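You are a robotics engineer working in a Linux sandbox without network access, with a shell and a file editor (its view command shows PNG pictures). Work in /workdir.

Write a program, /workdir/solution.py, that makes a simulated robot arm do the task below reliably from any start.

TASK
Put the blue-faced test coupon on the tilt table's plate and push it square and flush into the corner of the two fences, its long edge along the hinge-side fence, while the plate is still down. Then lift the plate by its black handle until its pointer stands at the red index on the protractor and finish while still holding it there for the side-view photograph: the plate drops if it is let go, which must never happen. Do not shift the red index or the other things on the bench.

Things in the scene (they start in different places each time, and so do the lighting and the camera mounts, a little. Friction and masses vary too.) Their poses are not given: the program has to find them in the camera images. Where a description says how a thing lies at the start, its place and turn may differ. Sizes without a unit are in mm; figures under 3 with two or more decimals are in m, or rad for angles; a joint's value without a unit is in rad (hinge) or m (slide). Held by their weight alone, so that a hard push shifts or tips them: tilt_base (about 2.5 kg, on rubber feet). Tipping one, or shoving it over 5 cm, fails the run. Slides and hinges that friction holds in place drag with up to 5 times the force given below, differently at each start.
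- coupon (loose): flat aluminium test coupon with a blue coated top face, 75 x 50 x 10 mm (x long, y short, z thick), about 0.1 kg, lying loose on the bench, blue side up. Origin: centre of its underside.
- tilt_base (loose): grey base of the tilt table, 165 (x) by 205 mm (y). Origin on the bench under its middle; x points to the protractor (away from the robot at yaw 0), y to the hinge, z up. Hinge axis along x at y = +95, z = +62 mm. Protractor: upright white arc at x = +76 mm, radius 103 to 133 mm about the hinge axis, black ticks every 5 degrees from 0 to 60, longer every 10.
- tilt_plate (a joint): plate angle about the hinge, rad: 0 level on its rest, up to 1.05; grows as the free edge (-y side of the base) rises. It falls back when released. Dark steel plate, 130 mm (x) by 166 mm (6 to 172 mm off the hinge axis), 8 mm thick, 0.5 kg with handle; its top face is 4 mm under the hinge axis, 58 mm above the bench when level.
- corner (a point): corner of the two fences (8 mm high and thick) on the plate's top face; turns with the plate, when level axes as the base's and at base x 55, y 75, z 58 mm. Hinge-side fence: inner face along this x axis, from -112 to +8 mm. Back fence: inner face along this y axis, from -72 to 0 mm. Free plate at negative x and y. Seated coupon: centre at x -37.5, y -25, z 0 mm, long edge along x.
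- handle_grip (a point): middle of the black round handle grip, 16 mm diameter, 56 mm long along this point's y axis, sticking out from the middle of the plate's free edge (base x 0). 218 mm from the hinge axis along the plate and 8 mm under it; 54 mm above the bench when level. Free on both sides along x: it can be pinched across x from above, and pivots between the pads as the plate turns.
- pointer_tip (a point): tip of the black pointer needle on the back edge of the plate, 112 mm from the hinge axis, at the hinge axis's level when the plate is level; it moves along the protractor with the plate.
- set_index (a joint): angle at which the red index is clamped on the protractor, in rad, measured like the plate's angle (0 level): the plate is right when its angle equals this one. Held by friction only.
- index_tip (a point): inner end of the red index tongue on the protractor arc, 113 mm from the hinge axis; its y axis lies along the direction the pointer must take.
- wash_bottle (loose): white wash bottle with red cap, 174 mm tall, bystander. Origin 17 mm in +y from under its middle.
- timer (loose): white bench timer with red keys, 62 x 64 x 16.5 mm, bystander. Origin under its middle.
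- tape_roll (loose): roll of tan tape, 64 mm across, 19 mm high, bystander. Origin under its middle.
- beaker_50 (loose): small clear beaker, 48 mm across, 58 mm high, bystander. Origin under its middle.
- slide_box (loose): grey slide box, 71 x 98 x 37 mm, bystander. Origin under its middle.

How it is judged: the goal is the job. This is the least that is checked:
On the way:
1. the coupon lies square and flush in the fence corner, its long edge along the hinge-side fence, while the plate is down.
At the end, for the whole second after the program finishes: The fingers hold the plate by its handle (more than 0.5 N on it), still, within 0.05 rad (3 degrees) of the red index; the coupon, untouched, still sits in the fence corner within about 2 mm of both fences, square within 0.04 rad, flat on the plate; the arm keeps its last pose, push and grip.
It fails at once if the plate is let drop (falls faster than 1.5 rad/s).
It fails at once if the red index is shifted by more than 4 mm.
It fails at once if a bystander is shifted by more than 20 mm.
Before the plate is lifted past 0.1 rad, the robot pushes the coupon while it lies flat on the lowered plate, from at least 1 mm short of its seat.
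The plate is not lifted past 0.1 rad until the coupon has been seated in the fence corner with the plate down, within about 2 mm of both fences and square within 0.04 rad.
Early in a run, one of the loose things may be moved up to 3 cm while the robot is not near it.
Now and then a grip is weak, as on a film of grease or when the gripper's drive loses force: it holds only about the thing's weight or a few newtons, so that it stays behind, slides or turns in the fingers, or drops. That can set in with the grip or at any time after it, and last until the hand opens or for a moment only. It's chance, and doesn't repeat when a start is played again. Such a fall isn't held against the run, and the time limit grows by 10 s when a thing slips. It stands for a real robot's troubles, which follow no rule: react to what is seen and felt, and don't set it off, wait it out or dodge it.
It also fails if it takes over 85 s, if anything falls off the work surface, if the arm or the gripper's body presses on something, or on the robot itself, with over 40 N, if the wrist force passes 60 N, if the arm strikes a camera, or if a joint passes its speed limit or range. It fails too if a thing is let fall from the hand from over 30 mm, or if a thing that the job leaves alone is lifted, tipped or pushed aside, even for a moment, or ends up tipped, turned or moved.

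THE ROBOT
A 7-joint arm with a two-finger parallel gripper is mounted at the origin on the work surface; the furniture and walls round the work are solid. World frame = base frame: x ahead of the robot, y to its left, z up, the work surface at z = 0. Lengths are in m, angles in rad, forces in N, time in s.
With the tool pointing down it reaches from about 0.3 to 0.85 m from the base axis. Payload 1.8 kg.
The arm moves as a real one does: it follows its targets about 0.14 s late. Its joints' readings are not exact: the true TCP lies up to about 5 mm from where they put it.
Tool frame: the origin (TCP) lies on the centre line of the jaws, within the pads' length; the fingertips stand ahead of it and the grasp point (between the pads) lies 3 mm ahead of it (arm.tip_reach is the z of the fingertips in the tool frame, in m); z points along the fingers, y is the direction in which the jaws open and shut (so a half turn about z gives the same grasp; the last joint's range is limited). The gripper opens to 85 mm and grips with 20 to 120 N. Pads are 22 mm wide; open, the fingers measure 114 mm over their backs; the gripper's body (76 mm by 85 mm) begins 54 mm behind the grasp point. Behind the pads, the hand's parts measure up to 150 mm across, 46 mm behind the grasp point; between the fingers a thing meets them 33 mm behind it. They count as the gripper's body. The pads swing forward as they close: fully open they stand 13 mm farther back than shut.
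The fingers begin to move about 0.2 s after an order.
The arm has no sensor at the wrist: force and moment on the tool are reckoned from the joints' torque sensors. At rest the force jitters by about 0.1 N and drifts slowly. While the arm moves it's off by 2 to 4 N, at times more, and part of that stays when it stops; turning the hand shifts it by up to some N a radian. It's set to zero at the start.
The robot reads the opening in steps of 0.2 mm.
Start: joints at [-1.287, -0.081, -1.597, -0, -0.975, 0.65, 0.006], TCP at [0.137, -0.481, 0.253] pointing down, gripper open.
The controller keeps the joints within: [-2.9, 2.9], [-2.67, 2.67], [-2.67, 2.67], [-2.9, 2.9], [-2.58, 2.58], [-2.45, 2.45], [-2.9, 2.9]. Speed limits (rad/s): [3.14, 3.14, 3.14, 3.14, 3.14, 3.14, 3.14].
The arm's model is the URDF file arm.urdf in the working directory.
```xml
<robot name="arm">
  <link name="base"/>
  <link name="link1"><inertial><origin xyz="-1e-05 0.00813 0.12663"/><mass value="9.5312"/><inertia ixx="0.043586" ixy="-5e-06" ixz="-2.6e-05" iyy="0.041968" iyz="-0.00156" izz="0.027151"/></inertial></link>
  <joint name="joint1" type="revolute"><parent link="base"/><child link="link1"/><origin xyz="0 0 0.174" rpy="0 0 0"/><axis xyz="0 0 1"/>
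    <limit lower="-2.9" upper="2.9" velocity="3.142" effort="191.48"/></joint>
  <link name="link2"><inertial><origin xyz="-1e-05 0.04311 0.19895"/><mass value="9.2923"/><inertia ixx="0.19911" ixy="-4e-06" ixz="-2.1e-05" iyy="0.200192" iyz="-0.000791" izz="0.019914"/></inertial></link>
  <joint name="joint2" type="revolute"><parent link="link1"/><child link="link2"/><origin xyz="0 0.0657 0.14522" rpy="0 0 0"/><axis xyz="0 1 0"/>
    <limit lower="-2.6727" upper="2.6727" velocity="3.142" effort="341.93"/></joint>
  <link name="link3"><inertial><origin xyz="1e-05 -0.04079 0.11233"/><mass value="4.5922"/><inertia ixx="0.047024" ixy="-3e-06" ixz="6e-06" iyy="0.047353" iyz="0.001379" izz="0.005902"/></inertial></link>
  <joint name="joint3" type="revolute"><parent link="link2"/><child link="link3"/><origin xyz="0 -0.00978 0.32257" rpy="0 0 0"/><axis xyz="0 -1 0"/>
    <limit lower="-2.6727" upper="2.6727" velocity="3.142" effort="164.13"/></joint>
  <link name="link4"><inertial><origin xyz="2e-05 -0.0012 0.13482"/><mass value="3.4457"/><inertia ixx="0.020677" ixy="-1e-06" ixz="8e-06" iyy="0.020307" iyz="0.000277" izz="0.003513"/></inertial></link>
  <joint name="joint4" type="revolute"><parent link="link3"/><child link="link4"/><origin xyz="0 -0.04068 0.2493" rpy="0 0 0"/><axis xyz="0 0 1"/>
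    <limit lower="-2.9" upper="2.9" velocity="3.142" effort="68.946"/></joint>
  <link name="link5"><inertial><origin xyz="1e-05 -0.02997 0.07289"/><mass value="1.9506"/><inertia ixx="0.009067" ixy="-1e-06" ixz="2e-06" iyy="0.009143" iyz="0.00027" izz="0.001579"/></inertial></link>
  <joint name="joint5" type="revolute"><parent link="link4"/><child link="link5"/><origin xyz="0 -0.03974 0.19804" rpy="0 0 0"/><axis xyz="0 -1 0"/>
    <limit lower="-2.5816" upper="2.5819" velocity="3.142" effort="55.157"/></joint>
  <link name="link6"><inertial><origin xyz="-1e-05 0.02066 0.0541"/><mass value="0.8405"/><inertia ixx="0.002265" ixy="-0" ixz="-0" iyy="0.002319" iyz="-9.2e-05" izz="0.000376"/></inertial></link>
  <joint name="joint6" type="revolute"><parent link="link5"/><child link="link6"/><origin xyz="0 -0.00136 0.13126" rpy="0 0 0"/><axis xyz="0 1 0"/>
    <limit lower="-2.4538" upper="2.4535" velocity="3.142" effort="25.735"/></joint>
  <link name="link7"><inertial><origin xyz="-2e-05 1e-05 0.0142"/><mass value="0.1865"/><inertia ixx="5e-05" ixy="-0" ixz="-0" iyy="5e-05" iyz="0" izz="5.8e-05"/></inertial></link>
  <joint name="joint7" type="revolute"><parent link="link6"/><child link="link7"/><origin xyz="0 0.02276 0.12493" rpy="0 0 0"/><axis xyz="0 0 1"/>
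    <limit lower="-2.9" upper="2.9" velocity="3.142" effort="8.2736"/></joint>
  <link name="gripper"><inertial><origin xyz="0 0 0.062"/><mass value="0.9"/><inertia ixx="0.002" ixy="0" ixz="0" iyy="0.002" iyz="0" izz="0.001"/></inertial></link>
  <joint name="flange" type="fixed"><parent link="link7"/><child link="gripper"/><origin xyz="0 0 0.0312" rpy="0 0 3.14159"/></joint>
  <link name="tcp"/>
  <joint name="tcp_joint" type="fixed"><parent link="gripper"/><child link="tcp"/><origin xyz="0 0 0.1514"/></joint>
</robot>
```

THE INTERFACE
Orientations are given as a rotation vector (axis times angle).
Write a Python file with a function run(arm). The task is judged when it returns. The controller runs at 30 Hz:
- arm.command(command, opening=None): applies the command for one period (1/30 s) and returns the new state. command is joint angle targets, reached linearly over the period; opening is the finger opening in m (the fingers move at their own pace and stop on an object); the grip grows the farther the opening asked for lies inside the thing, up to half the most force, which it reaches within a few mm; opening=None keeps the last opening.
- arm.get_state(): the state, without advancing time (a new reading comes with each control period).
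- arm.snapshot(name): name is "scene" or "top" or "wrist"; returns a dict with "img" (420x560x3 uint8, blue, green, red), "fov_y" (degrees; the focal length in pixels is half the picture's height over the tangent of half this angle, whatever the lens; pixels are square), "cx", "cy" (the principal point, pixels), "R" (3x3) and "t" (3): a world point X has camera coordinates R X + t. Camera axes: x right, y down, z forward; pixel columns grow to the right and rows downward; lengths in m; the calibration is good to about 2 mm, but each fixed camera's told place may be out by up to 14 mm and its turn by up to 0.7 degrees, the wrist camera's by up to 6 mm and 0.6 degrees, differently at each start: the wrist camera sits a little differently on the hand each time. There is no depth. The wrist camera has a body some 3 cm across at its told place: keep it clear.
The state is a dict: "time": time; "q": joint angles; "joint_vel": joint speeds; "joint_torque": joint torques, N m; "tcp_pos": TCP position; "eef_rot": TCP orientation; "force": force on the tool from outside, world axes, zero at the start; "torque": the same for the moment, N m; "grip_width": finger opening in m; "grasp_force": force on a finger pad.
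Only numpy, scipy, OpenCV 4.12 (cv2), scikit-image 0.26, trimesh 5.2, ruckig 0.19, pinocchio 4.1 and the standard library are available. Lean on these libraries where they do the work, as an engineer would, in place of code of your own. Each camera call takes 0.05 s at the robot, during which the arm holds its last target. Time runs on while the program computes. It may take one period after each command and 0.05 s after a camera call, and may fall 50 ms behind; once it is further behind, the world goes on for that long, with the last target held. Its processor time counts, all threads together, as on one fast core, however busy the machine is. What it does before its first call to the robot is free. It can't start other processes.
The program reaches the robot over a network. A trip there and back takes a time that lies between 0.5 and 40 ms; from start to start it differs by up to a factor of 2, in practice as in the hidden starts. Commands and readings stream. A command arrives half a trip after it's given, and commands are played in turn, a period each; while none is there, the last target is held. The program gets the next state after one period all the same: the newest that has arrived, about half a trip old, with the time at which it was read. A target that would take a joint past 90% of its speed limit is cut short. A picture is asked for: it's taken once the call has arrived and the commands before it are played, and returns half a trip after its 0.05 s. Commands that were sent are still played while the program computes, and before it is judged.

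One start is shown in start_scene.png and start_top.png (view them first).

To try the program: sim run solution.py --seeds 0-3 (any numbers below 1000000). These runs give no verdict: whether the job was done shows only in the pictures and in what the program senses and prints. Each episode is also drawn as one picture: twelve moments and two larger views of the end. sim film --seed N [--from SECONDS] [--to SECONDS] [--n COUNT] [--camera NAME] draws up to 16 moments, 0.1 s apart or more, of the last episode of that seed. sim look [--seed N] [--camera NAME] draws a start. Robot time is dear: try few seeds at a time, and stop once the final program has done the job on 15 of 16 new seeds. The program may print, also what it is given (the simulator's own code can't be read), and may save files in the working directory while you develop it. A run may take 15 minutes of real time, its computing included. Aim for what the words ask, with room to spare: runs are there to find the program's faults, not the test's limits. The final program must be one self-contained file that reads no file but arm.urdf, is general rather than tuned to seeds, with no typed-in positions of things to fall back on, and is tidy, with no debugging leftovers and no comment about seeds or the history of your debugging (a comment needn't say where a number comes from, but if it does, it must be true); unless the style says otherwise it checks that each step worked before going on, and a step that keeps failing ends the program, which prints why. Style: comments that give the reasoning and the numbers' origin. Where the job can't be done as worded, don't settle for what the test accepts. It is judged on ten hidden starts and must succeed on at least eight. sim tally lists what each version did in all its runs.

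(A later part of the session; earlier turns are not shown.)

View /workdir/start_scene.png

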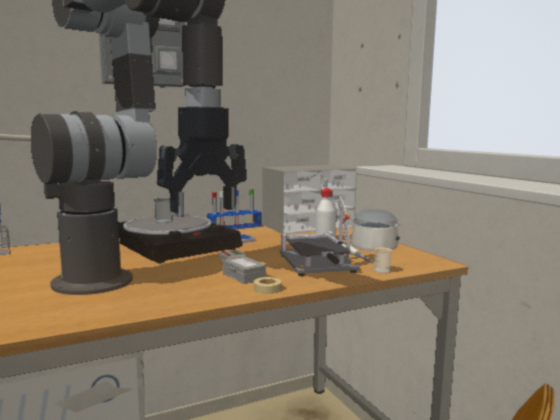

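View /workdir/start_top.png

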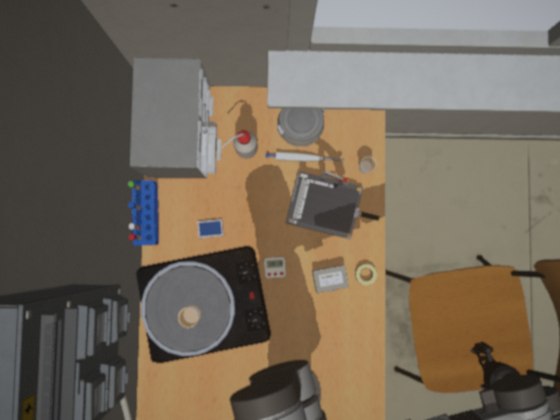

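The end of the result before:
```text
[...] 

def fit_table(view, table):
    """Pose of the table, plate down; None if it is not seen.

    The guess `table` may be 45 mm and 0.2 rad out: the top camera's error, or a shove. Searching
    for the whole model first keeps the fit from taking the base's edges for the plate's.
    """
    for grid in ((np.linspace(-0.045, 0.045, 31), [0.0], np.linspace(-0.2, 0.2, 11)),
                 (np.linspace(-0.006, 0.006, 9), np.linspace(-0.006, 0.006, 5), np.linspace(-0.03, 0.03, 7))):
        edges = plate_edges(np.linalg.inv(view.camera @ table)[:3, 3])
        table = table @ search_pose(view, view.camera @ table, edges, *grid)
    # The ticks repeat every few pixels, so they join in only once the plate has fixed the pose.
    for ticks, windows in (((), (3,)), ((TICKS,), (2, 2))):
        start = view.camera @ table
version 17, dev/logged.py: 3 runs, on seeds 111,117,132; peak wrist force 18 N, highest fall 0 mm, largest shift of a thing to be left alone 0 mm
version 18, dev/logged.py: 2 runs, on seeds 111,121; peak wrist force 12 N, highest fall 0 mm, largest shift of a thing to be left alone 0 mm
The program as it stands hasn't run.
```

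```bash
cd /workdir && md5sum solution.py && sim run solution.py --seeds 200-203
```

```text
b941f400557a0cdc04321061f5e68a4e  solution.py
seed 200: ran (42.62 s, 0.44 s of it while the program computed)
  peaks (forces smoothed over 0.04 s; joint_speed as a share of its limit): {'wrist_N': 11.28, 'joint_speed': 0.68}
  printed:
      5.6 s  index at 0.415 rad (views: [0.413 0.415 0.417]); views agree to 0.5 mm
     19.3 s  coupon laid on the plate
     21.4 s  coupon's gaps [31.  29.1] mm, 0.007 rad off square
     31.0 s  coupon's gaps [-0.5  0.5] mm, -0.001 rad off square
     37.7 s  +0.339 rad to the index; the handle has moved 0.0 mm in the fingers
     39.4 s  +0.041 rad to the index; the handle has moved 0.1 mm in the fingers
     40.5 s  +0.001 rad to the index; the handle has moved 0.3 mm in the fingers
     41.2 s  +0.001 rad to the index; the handle has moved 0.3 mm in the fingers
     41.2 s  holding the plate at the index
seed 201: ran (54.6 s, 0.74 s of it while the program computed)
  peaks (forces smoothed over 0.04 s; joint_speed as a share of its limit): {'wrist_N': 17.48, 'joint_speed': 0.67}
  printed:
      5.8 s  index at 0.720 rad (views: [0.718 0.72  0.72 ]); views agree to 0.1 mm
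     13.8 s  coupon slid 35 mm to make room for the hand
     29.7 s  coupon laid on the plate
     31.8 s  coupon's gaps [32.9 29.2] mm, -0.013 rad off square
     41.3 s  coupon's gaps [-0.4  0.5] mm, -0.002 rad off square
     47.9 s  +0.645 rad to the index; the handle has moved 0.0 mm in the fingers
     49.6 s  +0.346 rad to the index; the handle has moved 0.3 mm in the fingers
     51.4 s  +0.050 rad to the index; the handle has moved 0.7 mm in the fingers
     52.5 s  -0.002 rad to the index; the handle has moved 0.5 mm in the fingers
     53.2 s  -0.002 rad to the index; the handle has moved 0.5 mm in the fingers
     53.2 s  holding the plate at the index
seed 202: ran (44.36 s, 0.67 s of it while the program computed)
  peaks (forces smoothed over 0.04 s; joint_speed as a share of its limit): {'wrist_N': 13.68, 'joint_speed': 0.69}
  printed:
      5.7 s  index at 0.468 rad (views: [0.468 0.467 0.468]); views agree to 0.5 mm
     20.2 s  coupon laid on the plate
     23.2 s  coupon's gaps [34.4 30.7] mm, 0.008 rad off square
     32.8 s  coupon's gaps [0.7 0. ] mm, 0.002 rad off square
     39.3 s  +0.393 rad to the index; the handle has moved 0.0 mm in the fingers
     41.0 s  +0.096 rad to the index; the handle has moved 1.2 mm in the fingers
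     42.2 s  -0.000 rad to the index; the handle has moved 0.2 mm in the fingers
     43.0 s  -0.001 rad to the index; the handle has moved 0.3 mm in the fingers
     43.0 s  holding the plate at the index
seed 203: ran (45.09 s, 0.53 s of it while the program computed)
  peaks (forces smoothed over 0.04 s; joint_speed as a share of its limit): {'wrist_N': 9.82, 'joint_speed': 0.68}
  printed:
      5.9 s  index at 0.650 rad (views: [0.647 0.65  0.651]); views agree to 0.3 mm
     20.2 s  coupon laid on the plate
     23.2 s  coupon's gaps [36.1 31.3] mm, -0.012 rad off square
     33.0 s  coupon's gaps [-0.1  0.2] mm, -0.000 rad off square
     39.6 s  +0.574 rad to the index; the handle has moved 0.0 mm in the fingers
     41.3 s  +0.271 rad to the index; the handle has moved 1.3 mm in the fingers
     43.0 s  +0.003 rad to the index; the handle has moved 0.5 mm in the fingers
     43.7 s  +0.000 rad to the index; the handle has moved 0.7 mm in the fingers
     43.7 s  holding the plate at the index
seed 200 drawn, picture: /workdir/pics/film_38_200.png
seed 201 drawn, picture: /workdir/pics/film_38_201.png
seed 202 drawn, picture: /workdir/pics/film_38_202.png
seed 203 drawn, picture: /workdir/pics/film_38_203.png
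4 run
```

```bash
cd /workdir && cat > dev/ends.py <<'E'
import sys,cv2,glob,numpy as np
ims=[]
for s in sys.argv[1:]:
    im=cv2.imread(sorted(glob.glob('pics/film_*_%s.png'%s))[-1])[675:]; im=im.copy(); cv2.putText(im,s,(10,60),0,1,(0,255,0),2); ims.append(cv2.resize(im,None,fx=.8,fy=.8,interpolation=cv2.INTER_AREA))
cv2.imwrite('m.png',np.vstack([np.hstack(ims[i:i+2]) for i in range(0,len(ims),2)]))
E
python dev/ends.py 200 201 202 203
```

View /workdir/m.png

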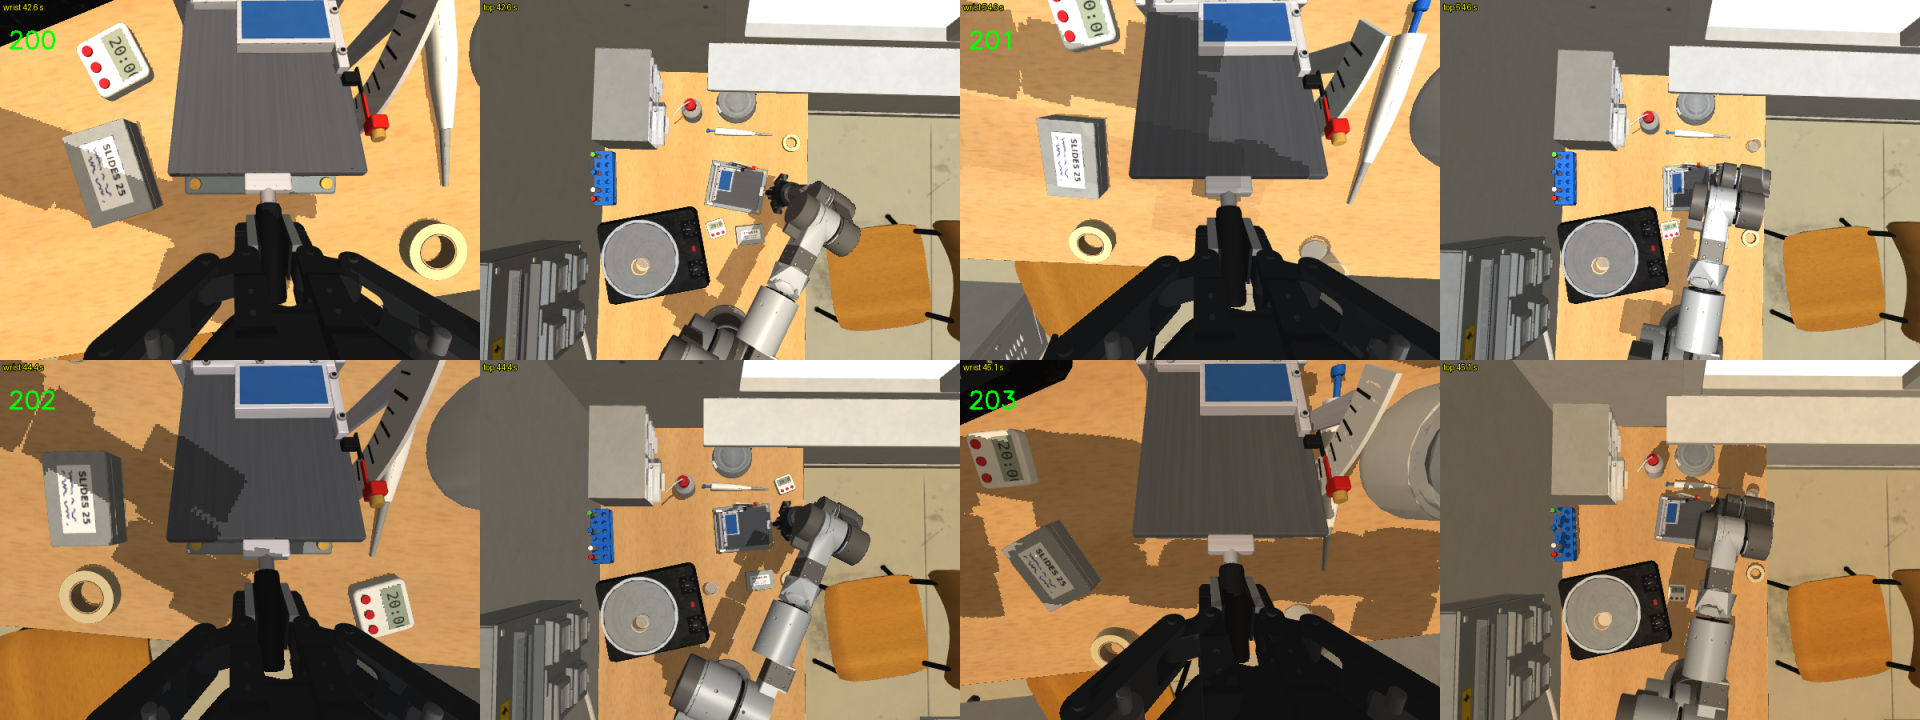

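```bash
cd /workdir && sim run solution.py --seeds 204-207 && python dev/ends.py 204 205 206 207
```

View /workdir/m.png

```text
seed 204: ran (45.58 s, 0.65 s of it while the program computed)
  peaks (forces smoothed over 0.04 s; joint_speed as a share of its limit): {'wrist_N': 9.69, 'joint_speed': 0.69}
  printed:
      6.1 s  index at 0.746 rad (views: [0.738 0.746 0.746]); views agree to 0.5 mm
     19.4 s  coupon laid on the plate
     22.4 s  coupon's gaps [34.9 28.5] mm, -0.006 rad off square
     32.1 s  coupon's gaps [-0.2  0.6] mm, 0.002 rad off square
     38.8 s  +0.664 rad to the index; the handle has moved 0.0 mm in the fingers
     40.6 s  +0.367 rad to the index; the handle has moved 0.4 mm in the fingers
     42.3 s  +0.063 rad to the index; the handle has moved 0.9 mm in the fingers
     43.4 s  +0.004 rad to the index; the handle has moved 0.9 mm in the fingers
     44.2 s  +0.005 rad to the index; the handle has moved 1.0 mm in the fingers
     44.2 s  holding the plate at the index
seed 205: ran (53.18 s, 0.93 s of it while the program computed)
  peaks (forces smoothed over 0.04 s; joint_speed as a share of its limit): {'wrist_N': 12.54, 'joint_speed': 0.68}
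  printed:
      5.9 s  index at 0.530 rad (views: [0.576 0.529 0.53 ]); views agree to 0.3 mm
     14.3 s  coupon slid 20 mm to make room for the hand
     29.6 s  coupon laid on the plate
     31.8 s  coupon's gaps [29.  29.1] mm, -0.003 rad off square
     41.3 s  coupon's gaps [-0.3  0.5] mm, -0.003 rad off square
     47.9 s  +0.439 rad to the index; the handle has moved 0.0 mm in the fingers
     49.7 s  +0.156 rad to the index; the handle has moved 0.3 mm in the fingers
     51.0 s  +0.002 rad to the index; the handle has moved 0.7 mm in the fingers
     51.8 s  +0.001 rad to the index; the handle has moved 0.8 mm in the fingers
     51.8 s  holding the plate at the index
seed 206: ran (51.55 s, 0.75 s of it while the program computed)
  peaks (forces smoothed over 0.04 s; joint_speed as a share of its limit): {'wrist_N': 11.66, 'joint_speed': 0.67}
  printed:
      5.7 s  index at 0.620 rad (views: [0.617 0.623 0.62 ]); views agree to 0.6 mm
     13.6 s  coupon slid 35 mm to make room for the hand
     28.1 s  coupon laid on the plate
     30.2 s  coupon's gaps [29.9 29.3] mm, 0.002 rad off square
     39.6 s  coupon's gaps [-0.4  0.7] mm, 0.001 rad off square
     46.1 s  +0.549 rad to the index; the handle has moved 0.0 mm in the fingers
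     47.8 s  +0.245 rad to the index; the handle has moved 0.6 mm in the fingers
     49.4 s  +0.003 rad to the index; the handle has moved 1.3 mm in the fingers
     50.2 s  +0.003 rad to the index; the handle has moved 1.3 mm in the fingers
     50.2 s  holding the plate at the index
seed 207: ran (43.45 s, 0.88 s of it while the program computed)
  peaks (forces smoothed over 0.04 s; joint_speed as a share of its limit): {'wrist_N': 13.89, 'joint_speed': 0.67}
  printed:
      5.9 s  index at 0.633 rad (views: [0.63  0.633 0.635]); views agree to 0.5 mm
     18.9 s  coupon laid on the plate
     21.9 s  coupon's gaps [34.6 30. ] mm, -0.005 rad off square
     31.4 s  coupon's gaps [-0.4  0.8] mm, 0.003 rad off square
     38.0 s  +0.557 rad to the index; the handle has moved 0.0 mm in the fingers
     39.7 s  +0.257 rad to the index; the handle has moved 0.4 mm in the fingers
     41.3 s  -0.000 rad to the index; the handle has moved 2.0 mm in the fingers
     42.1 s  +0.001 rad to the index; the handle has moved 2.0 mm in the fingers
     42.1 s  holding the plate at the index
seed 204 drawn, picture: /workdir/pics/film_42_204.png
seed 205 drawn, picture: /workdir/pics/film_42_205.png
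seed 206 drawn, picture: /workdir/pics/film_42_206.png
seed 207 drawn, picture: /workdir/pics/film_42_207.png
4 run
```

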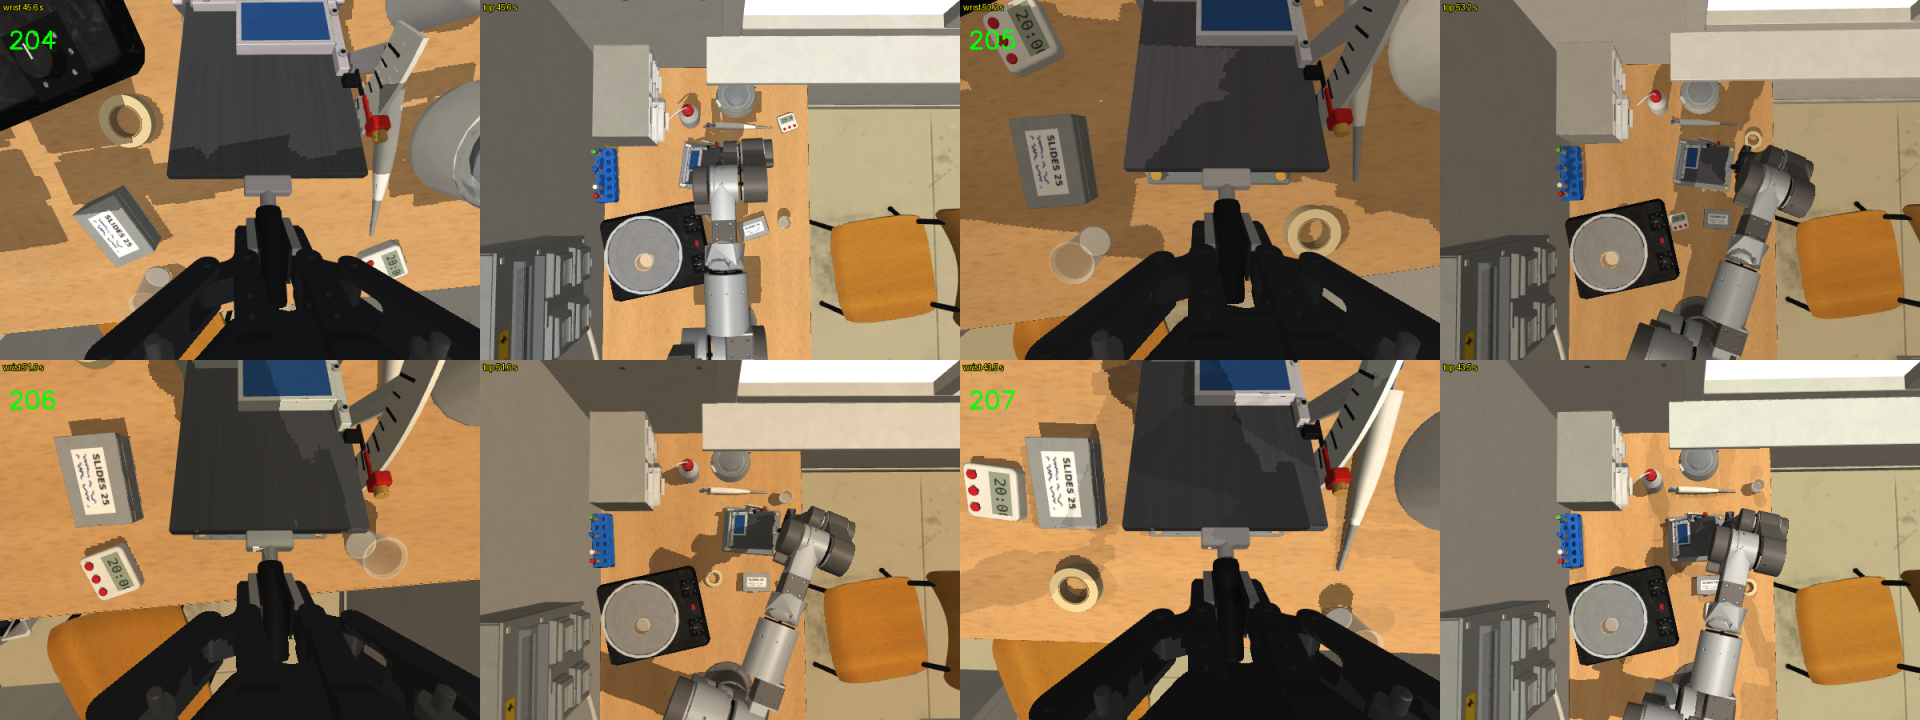

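```bash
cd /workdir && sim run solution.py --seeds 208-211 && python dev/ends.py 208 209 210 211
```

View /workdir/m.png

```text
seed 208: ran (49.66 s, 0.6 s of it while the program computed)
  peaks (forces smoothed over 0.04 s; joint_speed as a share of its limit): {'wrist_N': 13.56, 'joint_speed': 0.67}
  printed:
      5.6 s  index at 0.490 rad (views: [0.49  0.489 0.492]); views agree to 0.2 mm
     12.7 s  coupon slid 35 mm to make room for the hand
     26.4 s  coupon laid on the plate
     28.5 s  coupon's gaps [30.2 29.9] mm, -0.007 rad off square
     37.9 s  coupon's gaps [-0.2  0.3] mm, 0.004 rad off square
     44.5 s  +0.410 rad to the index; the handle has moved 0.0 mm in the fingers
     46.3 s  +0.115 rad to the index; the handle has moved 0.0 mm in the fingers
     47.5 s  +0.003 rad to the index; the handle has moved 0.2 mm in the fingers
     48.3 s  +0.001 rad to the index; the handle has moved 0.2 mm in the fingers
     48.3 s  holding the plate at the index
seed 209: ran (43.18 s, 0.64 s of it while the program computed)
  peaks (forces smoothed over 0.04 s; joint_speed as a share of its limit): {'wrist_N': 11.99, 'joint_speed': 0.69}
  printed:
      5.6 s  index at 0.427 rad (views: [0.422 0.427 0.429]); views agree to 0.2 mm
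     19.7 s  coupon laid on the plate
     21.8 s  coupon's gaps [29.  28.6] mm, 0.003 rad off square
     31.6 s  coupon's gaps [-0.4  0.4] mm, -0.003 rad off square
     38.2 s  +0.351 rad to the index; the handle has moved 0.0 mm in the fingers
     40.0 s  +0.052 rad to the index; the handle has moved 0.5 mm in the fingers
     41.1 s  -0.000 rad to the index; the handle has moved 0.2 mm in the fingers
     41.8 s  +0.000 rad to the index; the handle has moved 0.2 mm in the fingers
     41.8 s  holding the plate at the index
seed 210: ran (44.57 s, 0.44 s of it while the program computed)
  peaks (forces smoothed over 0.04 s; joint_speed as a share of its limit): {'wrist_N': 12.82, 'joint_speed': 0.7}
  printed:
      5.5 s  index at 0.688 rad (views: [0.687 0.688 0.69 ]); views agree to 0.3 mm
     20.0 s  coupon laid on the plate
     22.1 s  coupon's gaps [30.  29.9] mm, -0.000 rad off square
     31.5 s  coupon's gaps [ 0.1 -0.2] mm, 0.004 rad off square
     38.1 s  +0.613 rad to the index; the handle has moved 0.0 mm in the fingers
     39.8 s  +0.314 rad to the index; the handle has moved 0.4 mm in the fingers
     41.5 s  +0.017 rad to the index; the handle has moved 0.3 mm in the fingers
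     42.5 s  -0.001 rad to the index; the handle has moved 0.3 mm in the fingers
     43.2 s  -0.000 rad to the index; the handle has moved 0.3 mm in the fingers
     43.2 s  holding the plate at the index
seed 211: ran (44.83 s, 0.53 s of it while the program computed)
  peaks (forces smoothed over 0.04 s; joint_speed as a share of its limit): {'wrist_N': 11.08, 'joint_speed': 0.7}
  printed:
      5.7 s  index at 0.428 rad (views: [0.426 0.428 0.428]); views agree to 0.1 mm
     21.7 s  coupon laid on the plate
     23.8 s  coupon's gaps [32.1 29.8] mm, -0.002 rad off square
     33.4 s  coupon's gaps [-0.4  0.5] mm, 0.001 rad off square
     39.9 s  +0.351 rad to the index; the handle has moved 0.0 mm in the fingers
     41.6 s  +0.050 rad to the index; the handle has moved 0.5 mm in the fingers
     42.7 s  +0.002 rad to the index; the handle has moved 0.7 mm in the fingers
     43.5 s  +0.001 rad to the index; the handle has moved 0.4 mm in the fingers
     43.5 s  holding the plate at the index
seed 208 drawn, picture: /workdir/pics/film_46_208.png
seed 209 drawn, picture: /workdir/pics/film_46_209.png
seed 210 drawn, picture: /workdir/pics/film_46_210.png
seed 211 drawn, picture: /workdir/pics/film_46_211.png
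4 run
```

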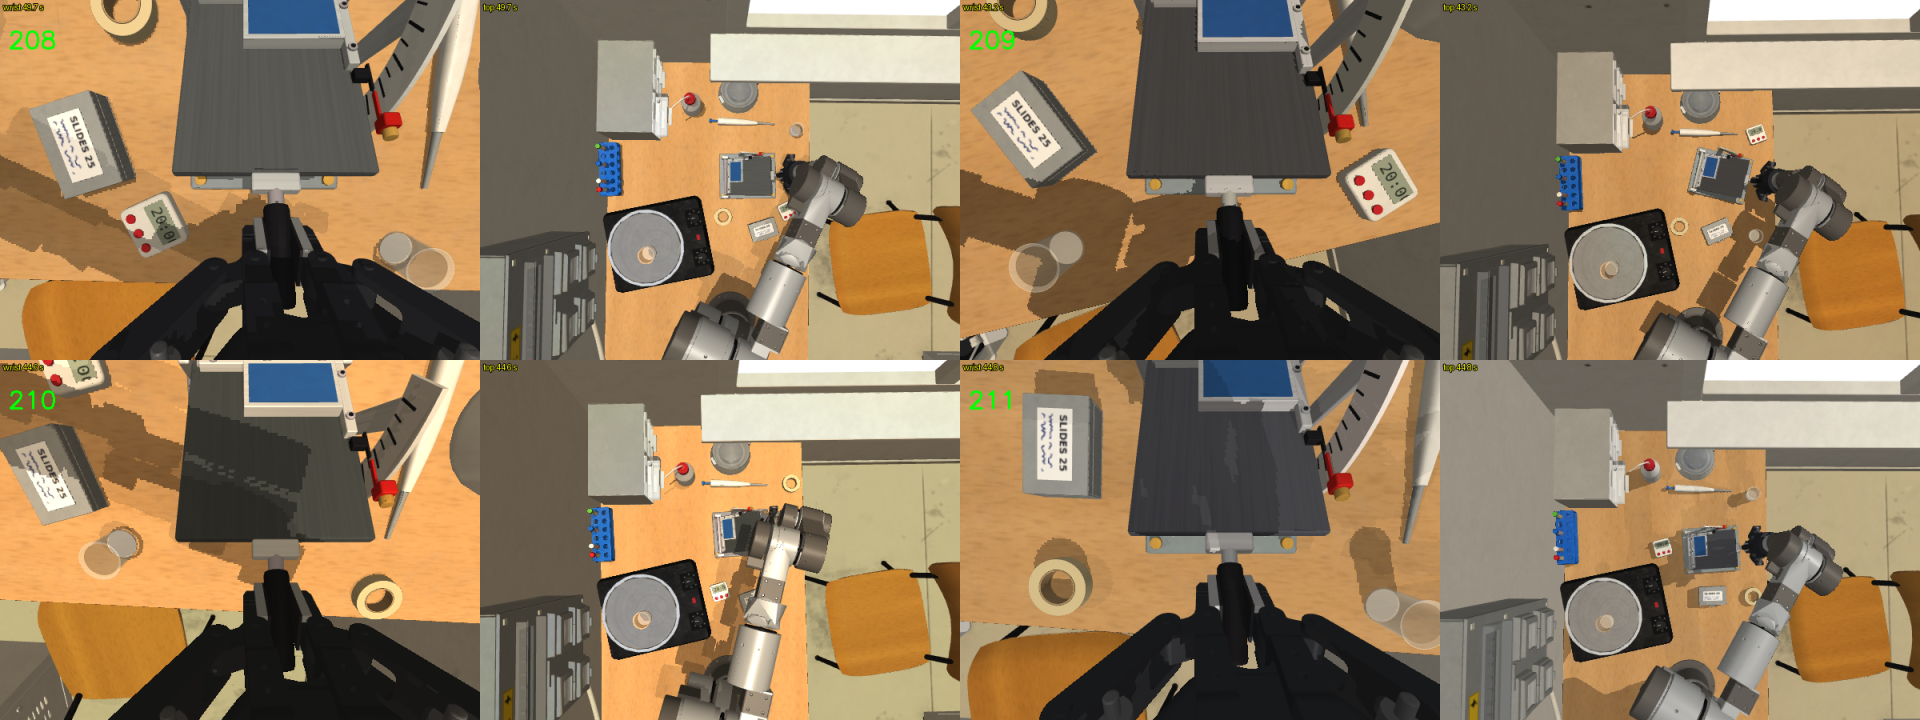

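```bash
cd /workdir && sim run solution.py --seeds 212-215 && python dev/ends.py 212 213 214 215; sim tally | tail -3; md5sum solution.py; grep -n -i -E "seed|dbg|debug|pickle|imwrite" solution.py; python -m pyflakes solution.py 2>&1 | head
```

View /workdir/m.png

```text
seed 212: ran (44.61 s, 0.5 s of it while the program computed)
  peaks (forces smoothed over 0.04 s; joint_speed as a share of its limit): {'wrist_N': 9.4, 'joint_speed': 0.67}
  printed:
      5.6 s  index at 0.477 rad (views: [0.476 0.478 0.477]); views agree to 0.4 mm
     21.4 s  coupon laid on the plate
     23.5 s  coupon's gaps [33.  30.2] mm, 0.000 rad off square
     33.1 s  coupon's gaps [-0.1  0.1] mm, -0.006 rad off square
     39.5 s  +0.409 rad to the index; the handle has moved 0.0 mm in the fingers
     41.2 s  +0.107 rad to the index; the handle has moved 0.5 mm in the fingers
     42.5 s  -0.001 rad to the index; the handle has moved 1.6 mm in the fingers
     43.2 s  -0.001 rad to the index; the handle has moved 1.7 mm in the fingers
     43.2 s  holding the plate at the index
seed 213: ran (44.35 s, 0.51 s of it while the program computed)
  peaks (forces smoothed over 0.04 s; joint_speed as a share of its limit): {'wrist_N': 11.25, 'joint_speed': 0.67}
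  printed:
      5.5 s  index at 0.490 rad (views: [0.49  0.488 0.49 ]); views agree to 0.0 mm
     19.8 s  coupon laid on the plate
     22.9 s  coupon's gaps [35.  28.1] mm, -0.006 rad off square
     32.6 s  coupon's gaps [-0.1  0.1] mm, -0.001 rad off square
     39.2 s  +0.409 rad to the index; the handle has moved 0.0 mm in the fingers
     41.0 s  +0.117 rad to the index; the handle has moved 0.2 mm in the fingers
     42.2 s  +0.000 rad to the index; the handle has moved 0.4 mm in the fingers
     43.0 s  +0.000 rad to the index; the handle has moved 0.3 mm in the fingers
     43.0 s  holding the plate at the index
seed 214: ran (44.59 s, 0.57 s of it while the program computed)
  peaks (forces smoothed over 0.04 s; joint_speed as a share of its limit): {'wrist_N': 12.77, 'joint_speed': 0.7}
  printed:
      5.8 s  index at 0.558 rad (views: [0.558 0.559 0.556]); views agree to 0.5 mm
     21.2 s  coupon laid on the plate
     23.4 s  coupon's gaps [31.  29.8] mm, -0.004 rad off square
     32.9 s  coupon's gaps [-0.4  0.5] mm, -0.003 rad off square
     39.3 s  +0.473 rad to the index; the handle has moved 0.0 mm in the fingers
     41.0 s  +0.185 rad to the index; the handle has moved 0.4 mm in the fingers
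     42.5 s  +0.000 rad to the index; the handle has moved 0.3 mm in the fingers
     43.2 s  -0.000 rad to the index; the handle has moved 0.4 mm in the fingers
     43.2 s  holding the plate at the index
seed 215: ran (45.06 s, 0.42 s of it while the program computed)
  peaks (forces smoothed over 0.04 s; joint_speed as a share of its limit): {'wrist_N': 10.68, 'joint_speed': 0.69}
  printed:
      5.8 s  index at 0.710 rad (views: [0.704 0.712 0.71 ]); views agree to 0.3 mm
     20.3 s  coupon laid on the plate
     22.4 s  coupon's gaps [28.8 29.9] mm, -0.007 rad off square
     32.0 s  coupon's gaps [-0.4  0.8] mm, -0.004 rad off square
     38.5 s  +0.639 rad to the index; the handle has moved 0.0 mm in the fingers
     40.2 s  +0.328 rad to the index; the handle has moved 2.3 mm in the fingers
     41.9 s  +0.033 rad to the index; the handle has moved 0.1 mm in the fingers
     42.9 s  -0.000 rad to the index; the handle has moved 0.9 mm in the fingers
     43.7 s  -0.000 rad to the index; the handle has moved 0.9 mm in the fingers
     43.7 s  holding the plate at the index
seed 212 drawn, picture: /workdir/pics/film_50_212.png
seed 213 drawn, picture: /workdir/pics/film_50_213.png
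seed 214 drawn, picture: /workdir/pics/film_50_214.png
seed 215 drawn, picture: /workdir/pics/film_50_215.png
4 run
version 17, dev/logged.py: 3 runs, on seeds 111,117,132; peak wrist force 18 N, highest fall 0 mm, largest shift of a thing to be left alone 0 mm
version 18, dev/logged.py: 2 runs, on seeds 111,121; peak wrist force 12 N, highest fall 0 mm, largest shift of a thing to be left alone 0 mm
version 19, solution.py as it stands: 16 runs, on seeds 200-215; peak wrist force 18 N, highest fall 0 mm, largest shift of a thing to be left alone 1 mm
b941f400557a0cdc04321061f5e68a4e  solution.py
```

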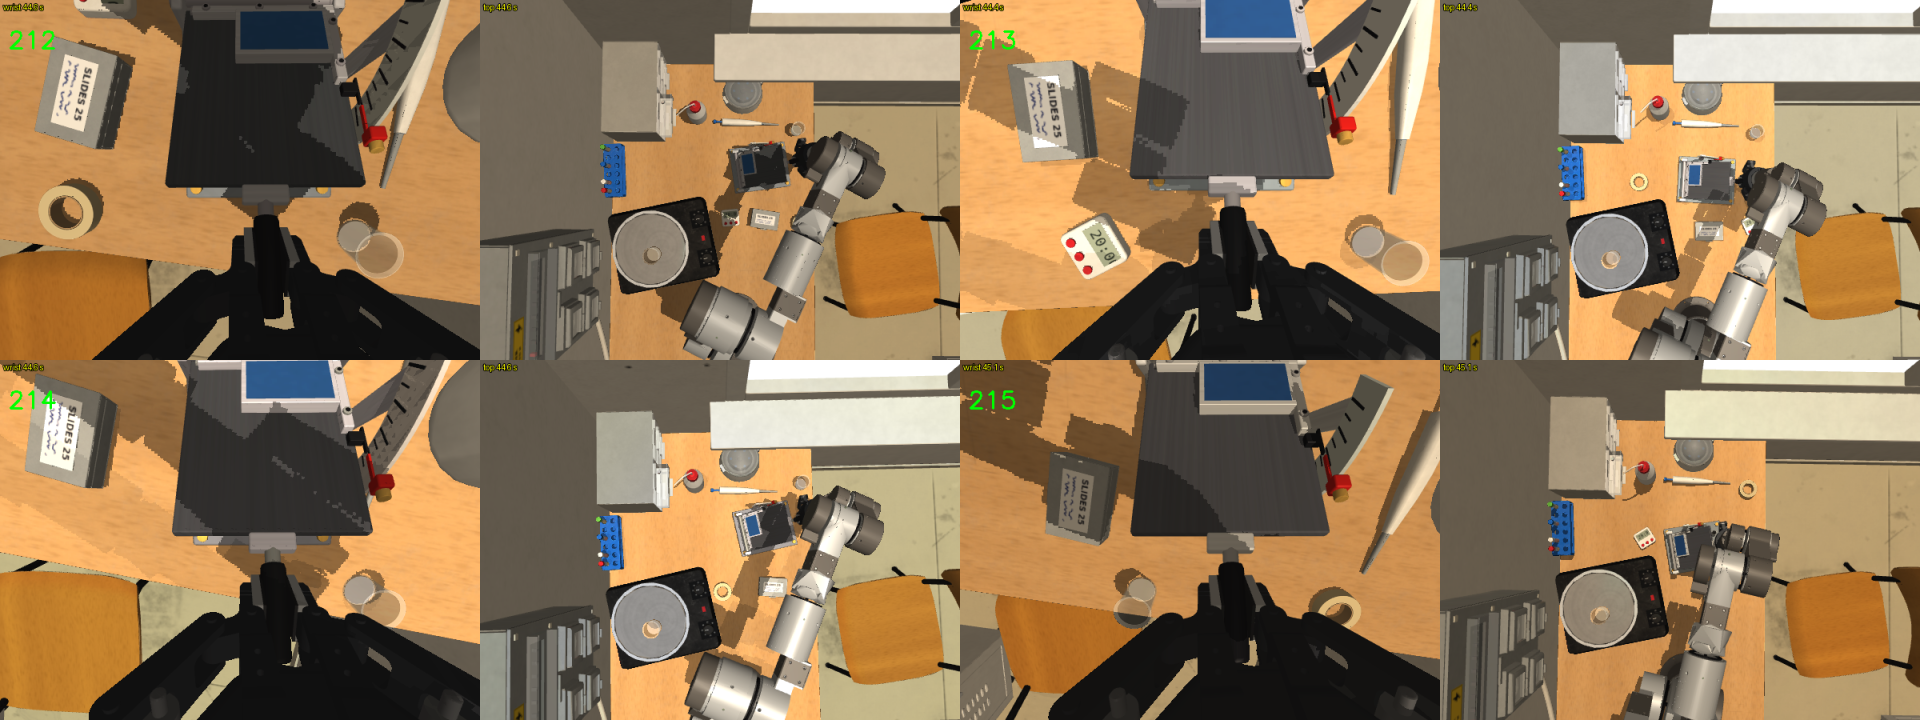

